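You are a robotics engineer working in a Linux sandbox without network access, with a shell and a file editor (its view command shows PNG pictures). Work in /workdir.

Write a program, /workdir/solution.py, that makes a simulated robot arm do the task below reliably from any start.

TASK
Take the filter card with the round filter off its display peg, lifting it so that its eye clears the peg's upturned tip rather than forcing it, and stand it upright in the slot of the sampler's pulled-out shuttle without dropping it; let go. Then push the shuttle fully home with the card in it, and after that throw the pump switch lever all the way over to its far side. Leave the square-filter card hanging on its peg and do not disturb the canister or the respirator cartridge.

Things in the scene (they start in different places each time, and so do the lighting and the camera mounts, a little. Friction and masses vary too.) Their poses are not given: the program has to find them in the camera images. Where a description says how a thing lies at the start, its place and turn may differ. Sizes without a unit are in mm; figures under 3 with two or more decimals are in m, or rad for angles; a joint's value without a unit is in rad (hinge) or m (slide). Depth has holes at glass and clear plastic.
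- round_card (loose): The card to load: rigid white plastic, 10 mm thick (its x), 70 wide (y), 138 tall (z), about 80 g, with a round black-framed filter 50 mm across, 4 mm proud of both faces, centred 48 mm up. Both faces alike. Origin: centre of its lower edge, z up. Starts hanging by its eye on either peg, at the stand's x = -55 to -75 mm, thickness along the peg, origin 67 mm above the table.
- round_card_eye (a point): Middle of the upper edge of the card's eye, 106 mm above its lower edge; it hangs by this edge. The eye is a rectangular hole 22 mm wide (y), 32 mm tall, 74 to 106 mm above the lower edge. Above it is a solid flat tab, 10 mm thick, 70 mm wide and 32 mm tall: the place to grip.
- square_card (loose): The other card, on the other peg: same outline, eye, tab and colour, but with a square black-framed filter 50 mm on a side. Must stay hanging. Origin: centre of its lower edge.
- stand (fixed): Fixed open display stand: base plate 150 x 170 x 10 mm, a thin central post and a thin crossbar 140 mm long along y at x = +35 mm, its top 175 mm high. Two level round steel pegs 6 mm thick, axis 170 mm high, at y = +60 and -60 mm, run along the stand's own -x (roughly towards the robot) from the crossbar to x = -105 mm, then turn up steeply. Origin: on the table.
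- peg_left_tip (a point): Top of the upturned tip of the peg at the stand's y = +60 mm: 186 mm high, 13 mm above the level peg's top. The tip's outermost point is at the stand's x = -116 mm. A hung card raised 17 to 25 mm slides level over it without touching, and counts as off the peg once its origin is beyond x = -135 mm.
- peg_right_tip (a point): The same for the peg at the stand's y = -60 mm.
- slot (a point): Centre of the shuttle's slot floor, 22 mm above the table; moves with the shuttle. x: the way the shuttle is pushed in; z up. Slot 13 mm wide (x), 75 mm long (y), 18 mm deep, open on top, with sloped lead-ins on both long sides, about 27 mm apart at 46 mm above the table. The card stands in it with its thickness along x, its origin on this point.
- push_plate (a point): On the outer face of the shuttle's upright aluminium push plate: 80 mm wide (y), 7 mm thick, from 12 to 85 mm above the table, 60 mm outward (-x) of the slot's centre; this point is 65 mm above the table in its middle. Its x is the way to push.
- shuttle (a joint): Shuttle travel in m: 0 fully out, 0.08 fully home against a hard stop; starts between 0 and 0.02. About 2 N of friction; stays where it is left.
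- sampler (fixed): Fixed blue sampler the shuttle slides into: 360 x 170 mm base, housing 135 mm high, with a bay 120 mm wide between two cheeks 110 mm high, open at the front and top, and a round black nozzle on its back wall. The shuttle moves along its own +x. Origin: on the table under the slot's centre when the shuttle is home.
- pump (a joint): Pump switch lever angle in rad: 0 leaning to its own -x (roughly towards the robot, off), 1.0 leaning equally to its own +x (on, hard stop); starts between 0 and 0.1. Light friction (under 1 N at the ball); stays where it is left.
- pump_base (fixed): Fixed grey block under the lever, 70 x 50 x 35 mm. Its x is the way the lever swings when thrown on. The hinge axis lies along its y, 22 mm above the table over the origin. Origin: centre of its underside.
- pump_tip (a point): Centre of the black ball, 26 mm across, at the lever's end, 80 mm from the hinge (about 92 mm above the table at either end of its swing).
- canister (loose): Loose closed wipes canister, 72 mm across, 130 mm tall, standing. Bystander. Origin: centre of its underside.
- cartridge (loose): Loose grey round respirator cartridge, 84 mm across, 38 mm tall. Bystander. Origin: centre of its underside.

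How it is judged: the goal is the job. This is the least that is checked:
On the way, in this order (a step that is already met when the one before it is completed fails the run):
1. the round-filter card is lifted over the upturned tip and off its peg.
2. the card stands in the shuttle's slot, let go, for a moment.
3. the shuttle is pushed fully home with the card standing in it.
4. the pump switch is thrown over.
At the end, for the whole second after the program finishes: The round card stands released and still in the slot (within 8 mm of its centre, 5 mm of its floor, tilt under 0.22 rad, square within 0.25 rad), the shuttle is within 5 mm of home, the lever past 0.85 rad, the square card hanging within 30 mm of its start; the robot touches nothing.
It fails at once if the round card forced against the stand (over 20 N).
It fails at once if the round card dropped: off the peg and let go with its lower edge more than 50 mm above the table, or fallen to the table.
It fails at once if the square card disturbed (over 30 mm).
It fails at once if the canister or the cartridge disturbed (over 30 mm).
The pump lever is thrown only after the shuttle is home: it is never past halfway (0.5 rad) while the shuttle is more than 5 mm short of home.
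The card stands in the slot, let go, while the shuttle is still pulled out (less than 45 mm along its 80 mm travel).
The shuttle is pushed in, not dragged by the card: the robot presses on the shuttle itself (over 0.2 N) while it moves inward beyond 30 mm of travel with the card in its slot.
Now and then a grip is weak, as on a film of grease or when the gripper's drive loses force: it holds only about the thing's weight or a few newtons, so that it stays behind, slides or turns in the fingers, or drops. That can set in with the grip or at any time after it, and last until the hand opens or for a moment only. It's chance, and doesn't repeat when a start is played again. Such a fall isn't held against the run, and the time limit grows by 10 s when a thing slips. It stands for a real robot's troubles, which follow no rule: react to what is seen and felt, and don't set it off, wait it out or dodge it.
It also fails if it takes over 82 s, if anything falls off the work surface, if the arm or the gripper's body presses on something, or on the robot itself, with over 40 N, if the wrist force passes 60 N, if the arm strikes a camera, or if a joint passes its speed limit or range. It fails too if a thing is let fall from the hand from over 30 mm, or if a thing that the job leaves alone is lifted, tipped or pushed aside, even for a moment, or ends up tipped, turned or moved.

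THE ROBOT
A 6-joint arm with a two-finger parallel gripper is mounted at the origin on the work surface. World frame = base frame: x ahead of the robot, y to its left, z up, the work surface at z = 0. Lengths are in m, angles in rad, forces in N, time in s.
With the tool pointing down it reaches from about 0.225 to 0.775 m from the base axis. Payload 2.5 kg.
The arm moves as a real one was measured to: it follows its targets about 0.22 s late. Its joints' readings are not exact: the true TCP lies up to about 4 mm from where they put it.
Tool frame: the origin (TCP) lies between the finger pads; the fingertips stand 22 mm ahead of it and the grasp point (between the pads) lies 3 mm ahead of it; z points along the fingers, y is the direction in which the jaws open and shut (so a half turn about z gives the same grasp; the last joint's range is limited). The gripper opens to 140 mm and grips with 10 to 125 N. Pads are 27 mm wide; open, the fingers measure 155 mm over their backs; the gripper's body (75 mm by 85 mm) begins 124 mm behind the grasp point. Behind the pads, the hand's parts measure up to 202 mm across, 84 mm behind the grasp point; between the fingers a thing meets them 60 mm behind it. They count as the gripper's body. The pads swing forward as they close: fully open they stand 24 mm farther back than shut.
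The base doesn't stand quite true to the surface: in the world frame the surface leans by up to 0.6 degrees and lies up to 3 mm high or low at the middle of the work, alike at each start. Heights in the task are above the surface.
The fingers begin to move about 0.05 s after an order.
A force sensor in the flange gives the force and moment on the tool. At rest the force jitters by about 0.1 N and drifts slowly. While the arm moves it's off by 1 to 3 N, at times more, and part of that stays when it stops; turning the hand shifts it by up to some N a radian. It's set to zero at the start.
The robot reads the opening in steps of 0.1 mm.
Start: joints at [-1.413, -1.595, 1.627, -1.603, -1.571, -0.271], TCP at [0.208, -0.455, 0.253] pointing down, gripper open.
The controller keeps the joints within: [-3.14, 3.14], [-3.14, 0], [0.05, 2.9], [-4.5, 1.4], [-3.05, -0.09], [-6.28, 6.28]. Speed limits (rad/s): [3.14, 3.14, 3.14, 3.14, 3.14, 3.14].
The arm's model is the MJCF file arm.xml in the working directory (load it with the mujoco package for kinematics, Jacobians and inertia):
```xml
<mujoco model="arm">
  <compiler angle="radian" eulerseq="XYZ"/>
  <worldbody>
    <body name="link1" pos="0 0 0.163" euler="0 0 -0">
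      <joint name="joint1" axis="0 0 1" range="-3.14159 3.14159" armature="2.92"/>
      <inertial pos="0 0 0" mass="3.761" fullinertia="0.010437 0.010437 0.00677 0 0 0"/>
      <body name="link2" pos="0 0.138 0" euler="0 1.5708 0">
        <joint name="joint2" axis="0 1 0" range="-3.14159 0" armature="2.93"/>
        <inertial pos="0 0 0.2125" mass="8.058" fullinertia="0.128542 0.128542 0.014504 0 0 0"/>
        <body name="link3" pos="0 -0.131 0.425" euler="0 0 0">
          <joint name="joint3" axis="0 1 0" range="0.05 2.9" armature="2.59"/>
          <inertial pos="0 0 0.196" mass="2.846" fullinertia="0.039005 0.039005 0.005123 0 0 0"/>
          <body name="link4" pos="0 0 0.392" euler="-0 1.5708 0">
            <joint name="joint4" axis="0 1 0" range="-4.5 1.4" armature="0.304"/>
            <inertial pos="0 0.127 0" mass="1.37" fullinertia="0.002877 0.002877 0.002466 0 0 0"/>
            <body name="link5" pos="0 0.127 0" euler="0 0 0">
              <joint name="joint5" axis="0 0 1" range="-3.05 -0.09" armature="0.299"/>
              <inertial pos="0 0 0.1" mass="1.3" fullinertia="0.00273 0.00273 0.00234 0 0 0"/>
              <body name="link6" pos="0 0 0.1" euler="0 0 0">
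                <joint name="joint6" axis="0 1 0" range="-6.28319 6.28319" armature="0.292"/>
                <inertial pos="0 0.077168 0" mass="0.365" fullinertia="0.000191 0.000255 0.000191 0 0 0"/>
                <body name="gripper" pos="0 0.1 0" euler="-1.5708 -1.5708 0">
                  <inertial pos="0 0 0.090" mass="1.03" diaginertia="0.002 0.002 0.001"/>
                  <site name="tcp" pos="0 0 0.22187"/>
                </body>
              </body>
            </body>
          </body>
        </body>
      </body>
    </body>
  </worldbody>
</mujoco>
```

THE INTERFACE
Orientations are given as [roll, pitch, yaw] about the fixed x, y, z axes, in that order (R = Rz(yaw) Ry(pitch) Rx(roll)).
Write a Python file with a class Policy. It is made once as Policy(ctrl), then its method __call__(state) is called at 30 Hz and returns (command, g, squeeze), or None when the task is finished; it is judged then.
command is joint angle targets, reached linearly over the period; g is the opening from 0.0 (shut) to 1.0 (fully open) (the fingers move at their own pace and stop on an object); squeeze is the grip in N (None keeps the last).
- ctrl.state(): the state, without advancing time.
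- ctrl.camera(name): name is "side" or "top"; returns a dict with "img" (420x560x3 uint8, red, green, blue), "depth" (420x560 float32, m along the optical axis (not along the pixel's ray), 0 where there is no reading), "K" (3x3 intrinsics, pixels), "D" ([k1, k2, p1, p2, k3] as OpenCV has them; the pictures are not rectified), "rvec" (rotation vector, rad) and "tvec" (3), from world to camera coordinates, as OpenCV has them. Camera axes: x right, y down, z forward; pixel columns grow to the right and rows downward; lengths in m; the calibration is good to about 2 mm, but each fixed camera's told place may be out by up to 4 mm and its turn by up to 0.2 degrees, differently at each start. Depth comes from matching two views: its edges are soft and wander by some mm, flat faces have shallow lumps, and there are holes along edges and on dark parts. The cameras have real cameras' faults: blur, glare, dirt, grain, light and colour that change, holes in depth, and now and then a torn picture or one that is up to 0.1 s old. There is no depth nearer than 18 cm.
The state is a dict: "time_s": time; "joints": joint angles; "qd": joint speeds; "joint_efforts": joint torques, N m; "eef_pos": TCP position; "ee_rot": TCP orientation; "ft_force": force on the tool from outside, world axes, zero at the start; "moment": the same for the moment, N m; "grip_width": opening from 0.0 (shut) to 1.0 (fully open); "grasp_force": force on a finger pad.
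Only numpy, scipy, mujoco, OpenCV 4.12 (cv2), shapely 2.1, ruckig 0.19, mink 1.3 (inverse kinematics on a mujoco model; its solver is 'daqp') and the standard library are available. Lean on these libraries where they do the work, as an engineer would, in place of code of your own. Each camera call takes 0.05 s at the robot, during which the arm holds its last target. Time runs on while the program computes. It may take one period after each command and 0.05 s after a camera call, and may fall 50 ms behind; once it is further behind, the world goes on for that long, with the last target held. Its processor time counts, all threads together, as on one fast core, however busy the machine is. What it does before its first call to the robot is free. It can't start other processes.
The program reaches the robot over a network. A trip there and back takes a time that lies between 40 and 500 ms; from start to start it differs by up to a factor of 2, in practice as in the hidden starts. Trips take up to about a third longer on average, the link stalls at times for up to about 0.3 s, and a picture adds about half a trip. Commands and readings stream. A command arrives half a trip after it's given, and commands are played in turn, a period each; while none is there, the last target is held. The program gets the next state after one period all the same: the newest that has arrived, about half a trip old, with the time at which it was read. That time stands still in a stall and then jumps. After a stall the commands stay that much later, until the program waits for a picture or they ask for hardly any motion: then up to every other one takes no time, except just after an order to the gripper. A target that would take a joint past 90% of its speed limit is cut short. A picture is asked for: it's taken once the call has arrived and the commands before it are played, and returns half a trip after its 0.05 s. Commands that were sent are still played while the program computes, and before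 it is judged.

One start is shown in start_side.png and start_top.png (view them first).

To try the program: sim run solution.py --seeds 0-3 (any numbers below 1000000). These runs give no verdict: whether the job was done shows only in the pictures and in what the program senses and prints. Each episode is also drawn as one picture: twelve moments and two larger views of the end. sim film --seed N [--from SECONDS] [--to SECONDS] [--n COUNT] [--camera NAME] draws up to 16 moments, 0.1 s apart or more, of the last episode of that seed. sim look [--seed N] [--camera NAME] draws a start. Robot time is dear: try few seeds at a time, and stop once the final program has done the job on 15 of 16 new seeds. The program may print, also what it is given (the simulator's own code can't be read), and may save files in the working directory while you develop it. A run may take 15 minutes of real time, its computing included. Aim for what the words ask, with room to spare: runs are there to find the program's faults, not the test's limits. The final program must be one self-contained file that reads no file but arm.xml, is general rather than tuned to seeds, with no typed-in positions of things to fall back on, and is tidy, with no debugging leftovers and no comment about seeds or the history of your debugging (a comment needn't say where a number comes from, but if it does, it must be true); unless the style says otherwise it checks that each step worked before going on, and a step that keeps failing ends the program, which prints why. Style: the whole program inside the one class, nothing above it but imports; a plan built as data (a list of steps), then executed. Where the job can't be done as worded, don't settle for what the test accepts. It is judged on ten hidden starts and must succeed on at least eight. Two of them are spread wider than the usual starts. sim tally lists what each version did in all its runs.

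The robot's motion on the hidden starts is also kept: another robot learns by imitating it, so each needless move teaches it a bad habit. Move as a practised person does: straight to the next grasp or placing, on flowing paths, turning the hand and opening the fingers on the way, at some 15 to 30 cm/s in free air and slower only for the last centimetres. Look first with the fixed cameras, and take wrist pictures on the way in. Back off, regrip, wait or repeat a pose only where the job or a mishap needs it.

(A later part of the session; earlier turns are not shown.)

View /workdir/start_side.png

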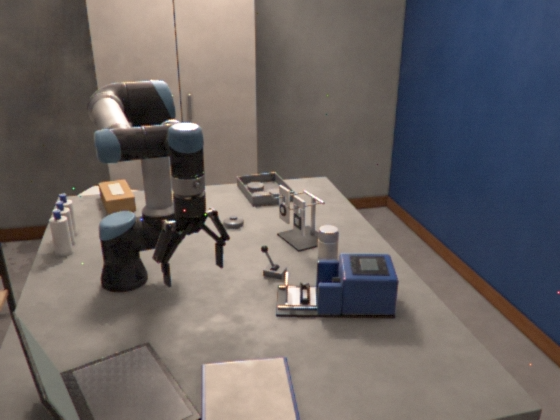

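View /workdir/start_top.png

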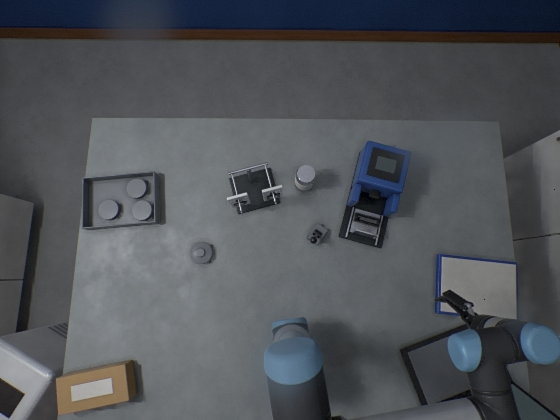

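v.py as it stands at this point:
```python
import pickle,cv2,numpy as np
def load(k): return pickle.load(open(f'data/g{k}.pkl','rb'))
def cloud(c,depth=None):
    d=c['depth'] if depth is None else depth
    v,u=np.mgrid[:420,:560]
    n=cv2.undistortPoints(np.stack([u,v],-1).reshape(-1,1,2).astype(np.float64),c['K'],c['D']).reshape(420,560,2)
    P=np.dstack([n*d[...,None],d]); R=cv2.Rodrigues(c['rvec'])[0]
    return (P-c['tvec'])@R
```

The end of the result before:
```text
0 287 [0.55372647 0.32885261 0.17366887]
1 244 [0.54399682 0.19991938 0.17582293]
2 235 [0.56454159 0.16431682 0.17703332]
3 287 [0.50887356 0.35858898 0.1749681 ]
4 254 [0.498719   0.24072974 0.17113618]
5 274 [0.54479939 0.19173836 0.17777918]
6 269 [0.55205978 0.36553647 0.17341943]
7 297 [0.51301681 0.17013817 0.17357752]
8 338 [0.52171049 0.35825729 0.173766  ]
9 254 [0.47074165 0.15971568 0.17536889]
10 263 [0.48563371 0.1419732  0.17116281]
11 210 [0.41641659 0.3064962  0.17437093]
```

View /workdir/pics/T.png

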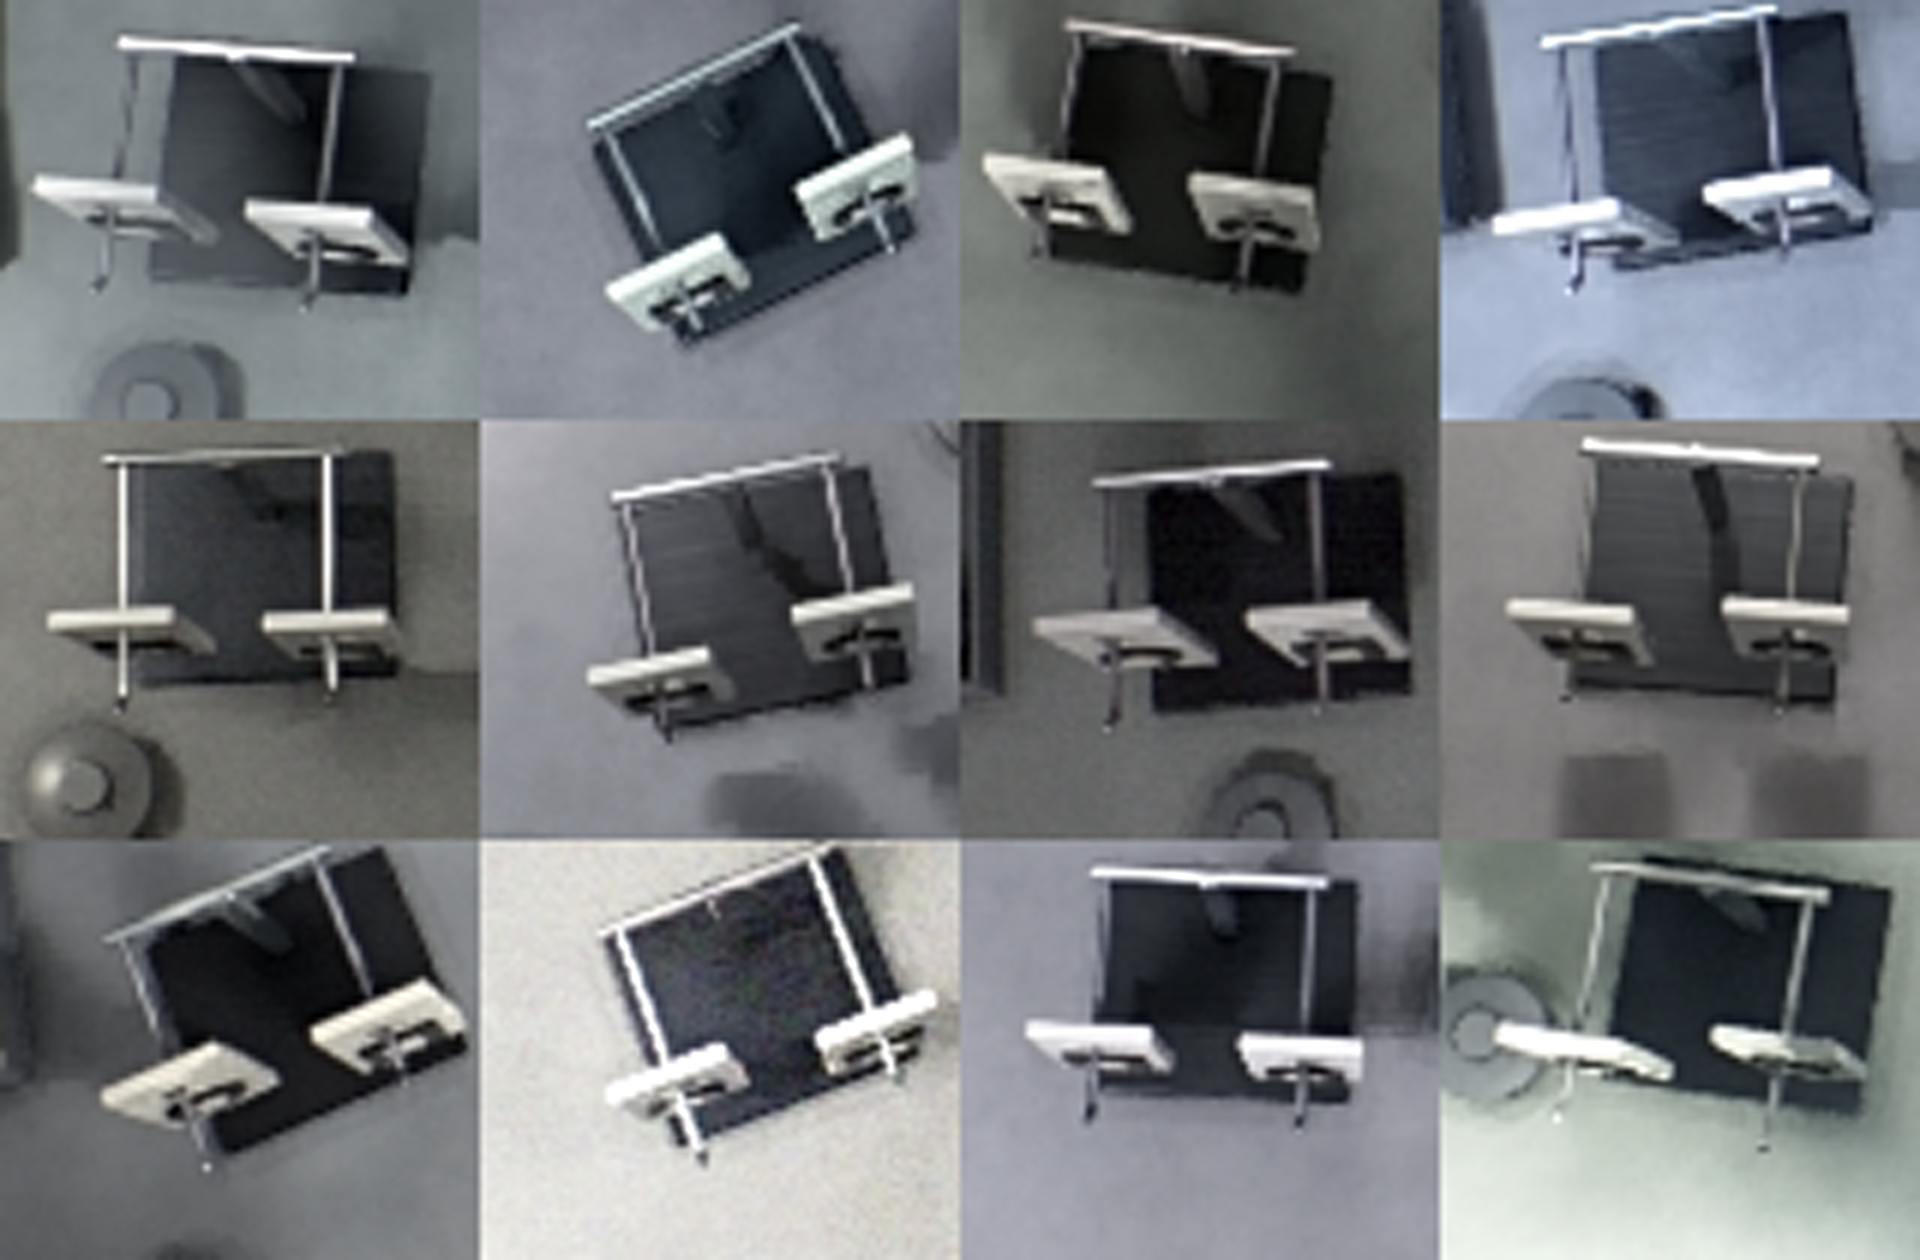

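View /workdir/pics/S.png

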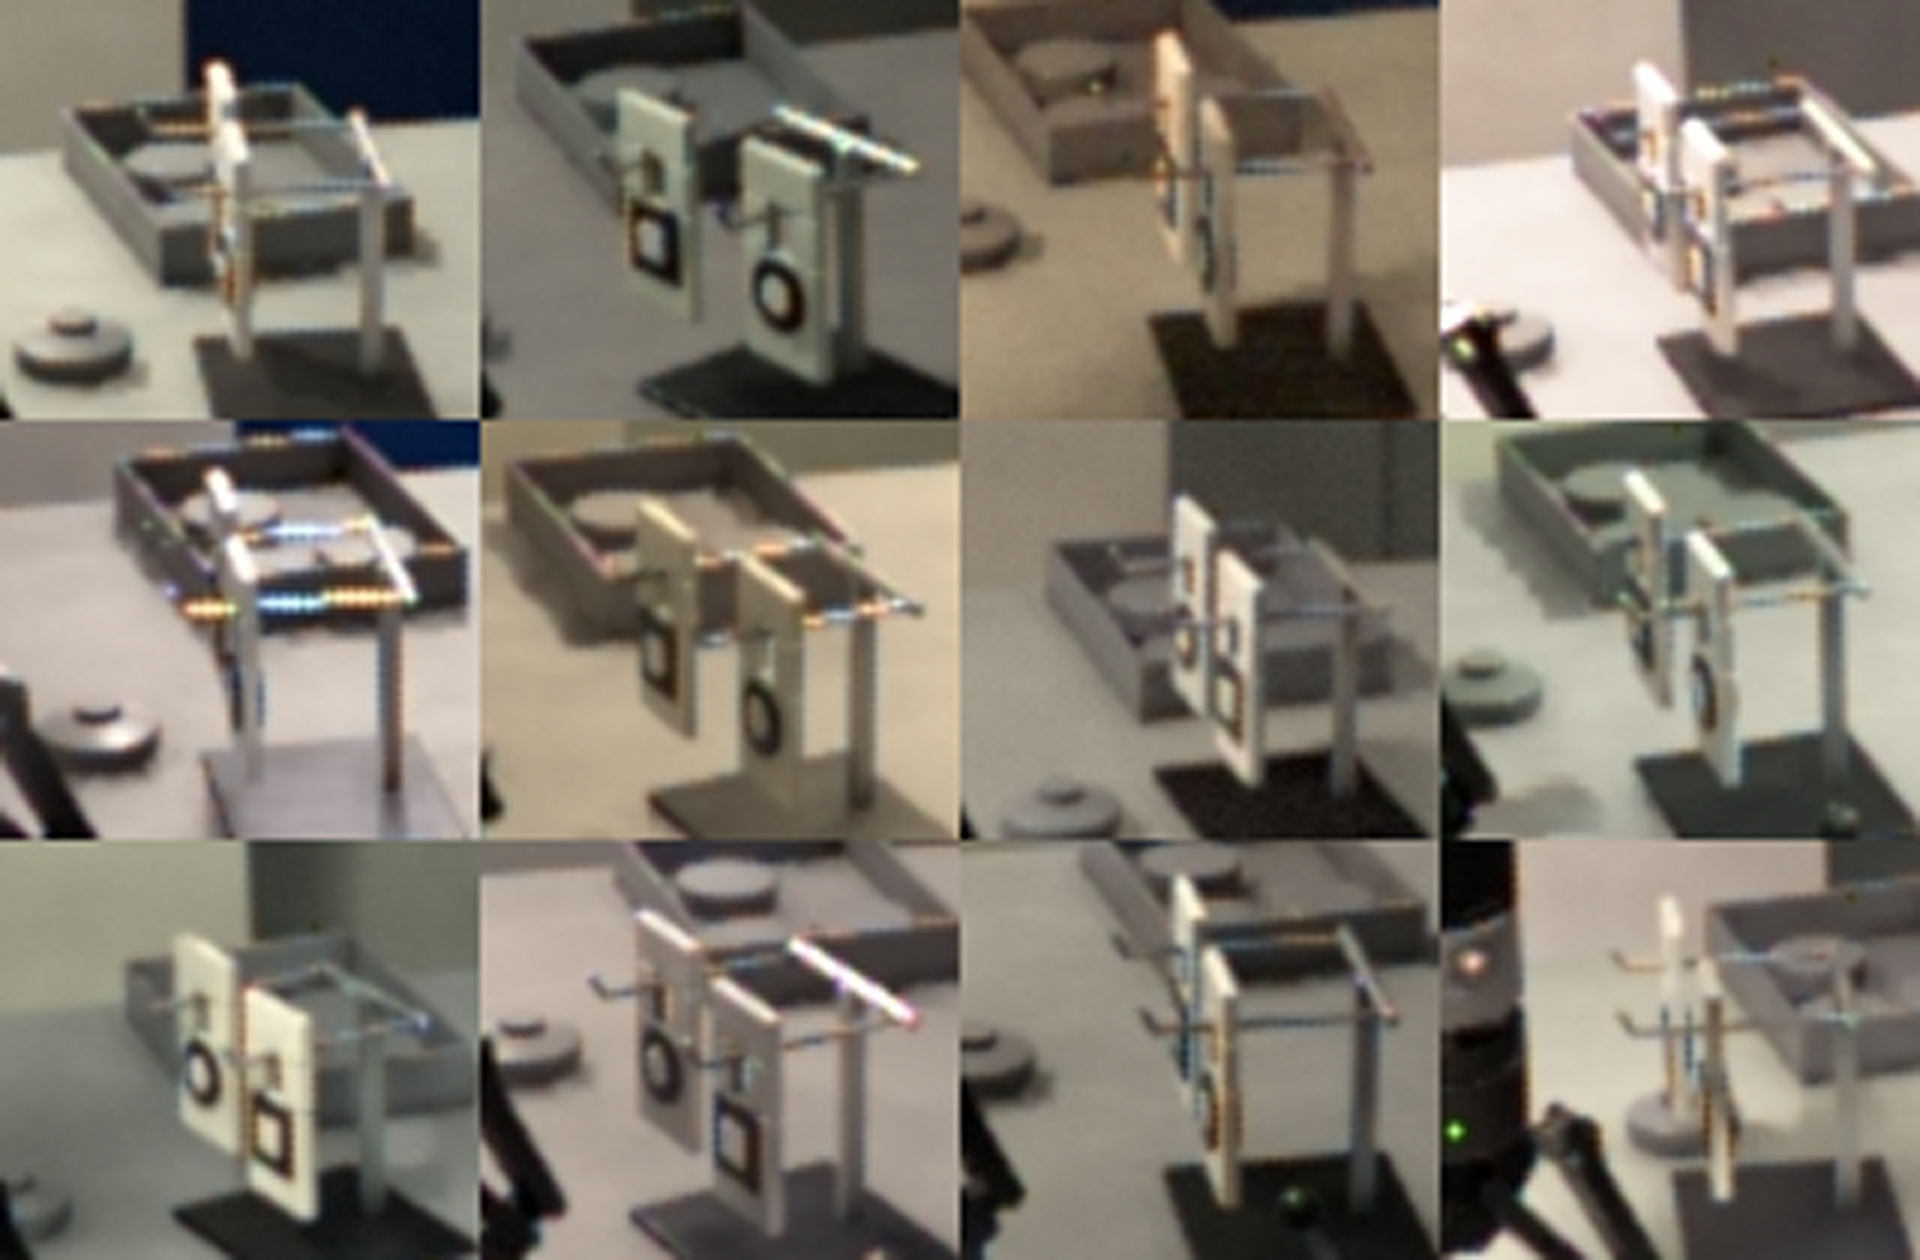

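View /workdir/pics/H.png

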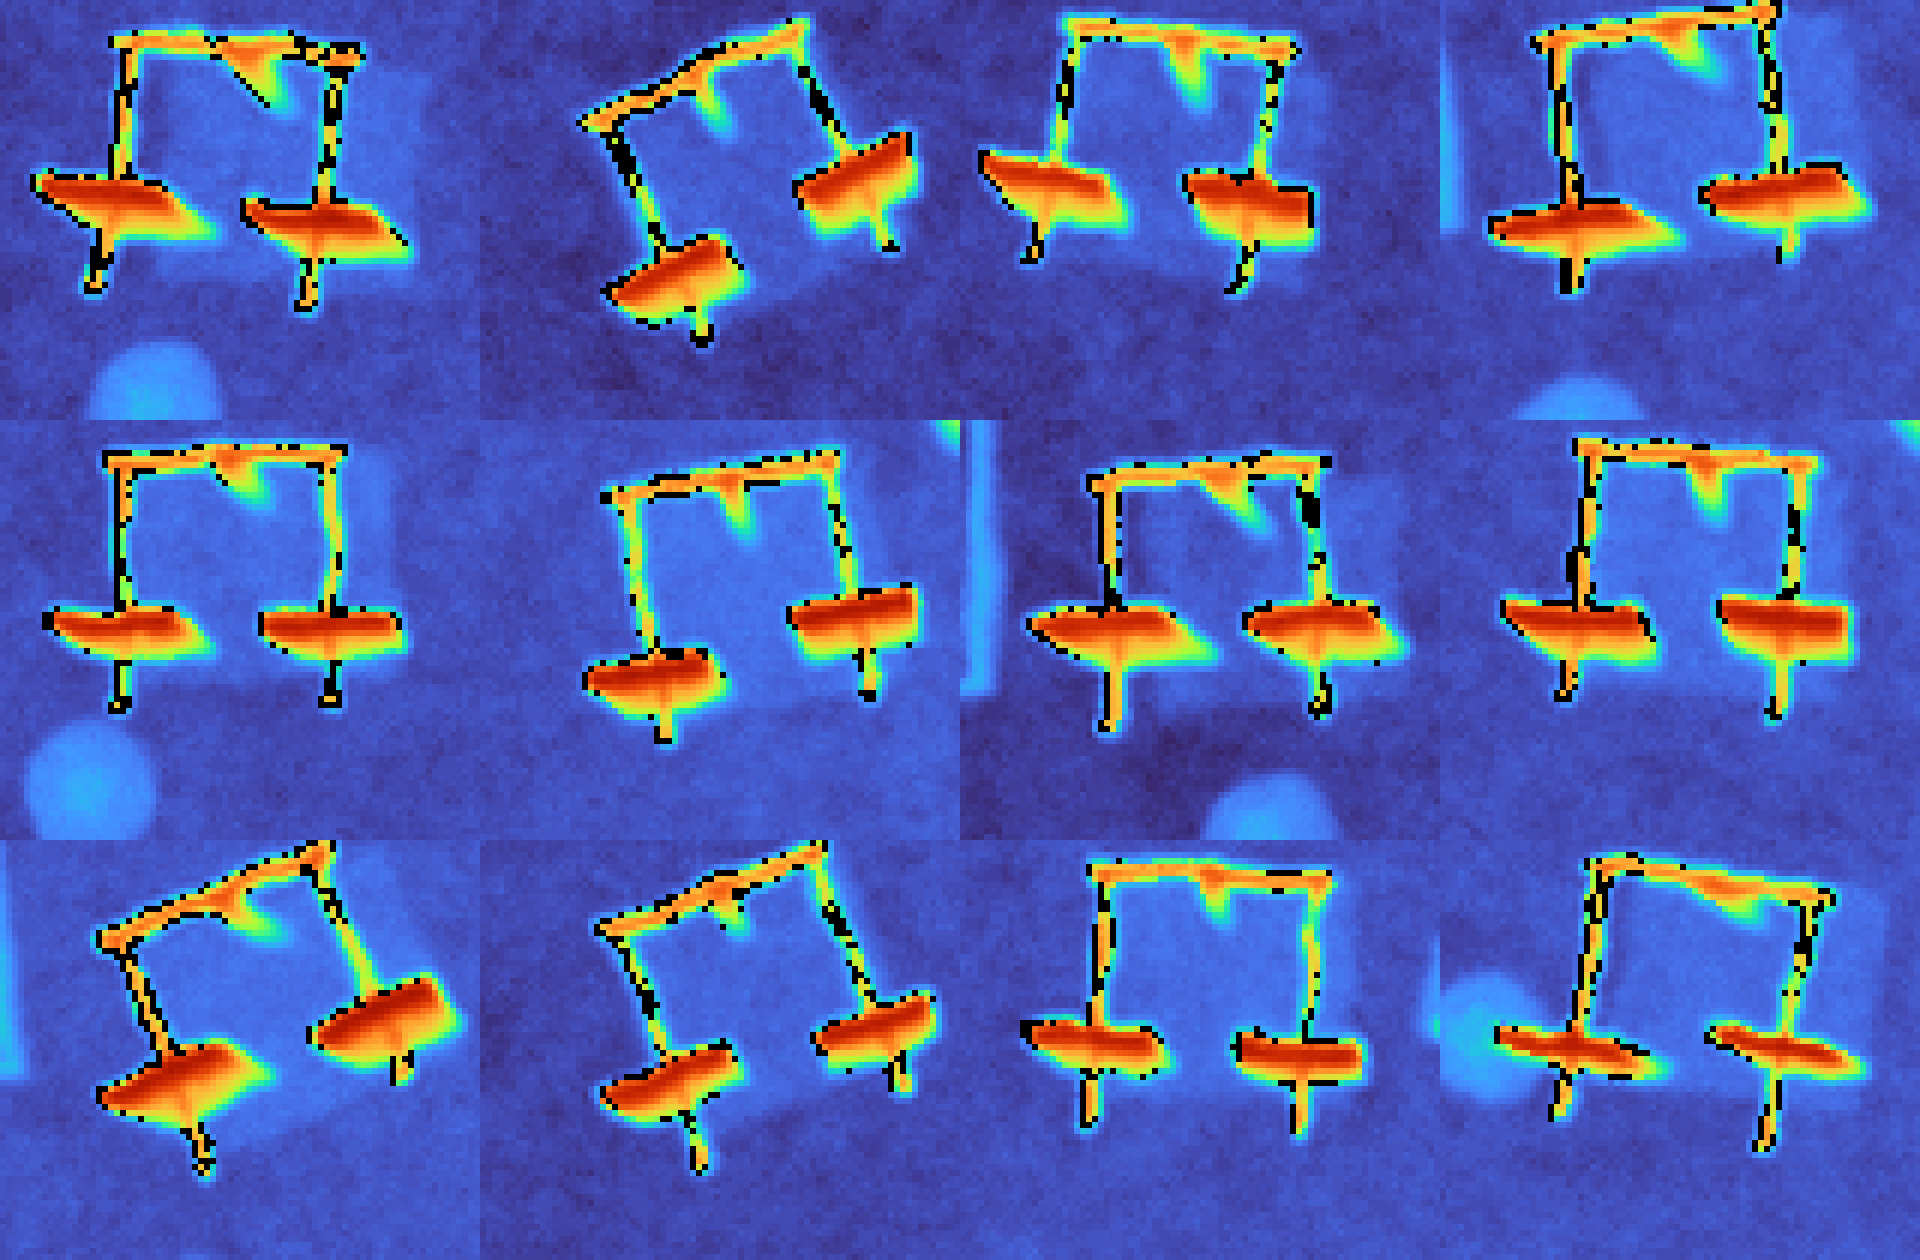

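```bash
cd /workdir; cat >> v.py <<'E'
def avg(g,n):
    D=np.stack([x['depth'] for x in g[n]]); m=(D>0).sum(0); d=D.sum(0)/np.maximum(m,1)
    c=dict(g[n][0]); c['depth']=d; c['img']=np.mean([x['img'] for x in g[n]],0); return c
def plane(P,ok):
    s=ok&(P[...,0]>.25)&(P[...,0]<.8)&(abs(P[...,1])<.5)&(abs(P[...,2])<.025)
    Q=P[s];A=np.c_[Q[:,0]-.5,Q[:,1],np.ones(len(Q))];k=np.ones(len(Q),bool)
    for t in(.01,.006,.005,.005):
        w=np.linalg.lstsq(A[k],Q[k,2],rcond=None)[0];r=Q[:,2]-A@w;k=abs(r)<t
    return w,r[k].std()
E
python - <<'E'
from v import *
np.set_printoptions(precision=2,suppress=True)
T=[];S=[];H=[];HS=[]
for k in range(12):
    g=load(k)
    o=[]
    for n in('top','side'):
        c=avg(g,n);P=cloud(c);w,s=plane(P,c['depth']>0);o+=[w*1000,round(s*1000,2)]
        a,b=g[n][0]['depth'],g[n][1]['depth'];m=(a>0)&(b>0)&(abs(P[...,2])<.02);o+=[round(float(np.median(abs(a-b)[m])*1000),2)]
    print(k,*o,-cv2.Rodrigues(avg(g,'top')['rvec'])[0].T@avg(g,'top')['tvec'])
    c=avg(g,'top');P=cloud(c);z=P[...,2]
    sel=(z>0.12)&(z<.15)&(P[...,0]>.3)&(P[...,1]<-.1)&(P[...,1]>-.45)&(P[...,0]<.9)
    cen=np.median(P[sel],0)+[-.09,.06,-.08]
    if k>5: continue
    for n,L,LH in(('top',T,H),('side',S,HS)):
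        c=avg(g,n);z=cloud(c)[...,2]
        u,v=cv2.projectPoints(cen[None],c['rvec'],c['tvec'],c['K'],c['D'])[0].ravel().astype(int)
        im=c['img'][v-60:v+60,u-65:u+65]
        im=((im-im.min())/(im.max()-im.min()))**.7*255
        L.append(im.astype(np.uint8)[...,::-1])
        h=cv2.applyColorMap(np.clip((z+.02)/.17*255,0,255).astype(np.uint8),cv2.COLORMAP_TURBO);h[c['depth']==0]=0
        LH.append(h[v-60:v+60,u-65:u+65])
for n,L in(('T',T),('S',S),('H',H),('HS',HS)):
    im=np.vstack([np.hstack(L[i:i+3]) for i in range(0,6,3)])
    cv2.imwrite(f'pics/{n}.png',cv2.resize(im,None,fx=5,fy=5,interpolation=cv2.INTER_NEAREST if n[0]=='H' else cv2.INTER_CUBIC))
E
```

View /workdir/pics/T.png

View /workdir/pics/S.png

View /workdir/pics/H.png

```text
0 [ 2.84 -5.69  0.37] 2.09 3.78 [ 2.71 -1.91  2.08] 2.19 4.19 [0.32 0.05 1.32]
1 [ 2.22 -3.35 -4.76] 2.17 3.93 [ 4.53 -7.82  3.22] 2.15 4.03 [0.31 0.06 1.34]
2 [ 2.2  -7.06 -2.93] 2.1 3.86 [ 2.54 -4.06  2.55] 2.33 4.25 [0.31 0.05 1.35]
3 [ 3.85 -6.33  1.11] 2.07 3.84 [ 3.94 -3.07  2.82] 2.11 4.29 [0.32 0.07 1.33]
4 [ 6.27 -7.25  1.28] 2.02 3.9 [ 8.16 -5.08  1.83] 2.27 4.14 [0.32 0.08 1.35]
5 [ 4.   -9.4   4.05] 2.07 3.9 [  5.67 -10.08  -2.7 ] 2.13 4.13 [0.33 0.06 1.35]
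6 [  4.54 -10.24  -1.72] 2.1 3.86 [ 5.81 -7.29  1.34] 2.12 4.24 [0.34 0.04 1.34]
7 [ 5.06 -8.67  2.25] 2.07 3.73 [-0.11 -5.98  3.06] 2.19 4.23 [0.3  0.05 1.33]
8 [ 2.81 -6.12  4.26] 2.07 3.81 [ 1.04 -8.67 -2.41] 2.14 4.28 [0.34 0.07 1.34]
9 [ 3.82 -7.58 -0.62] 2.04 3.91 [ 1.09 -5.09  1.14] 2.15 4.22 [0.31 0.06 1.35]
10 [ 2.45 -4.51  0.85] 2.11 3.92 [ 2.2  -2.75  4.64] 2.21 4.26 [0.34 0.05 1.35]
11 [ 0.88 -8.21  3.61] 2.1 3.98 [ 4.3  -5.65  5.14] 2.13 4.34 [0.31 0.05 1.35]
```

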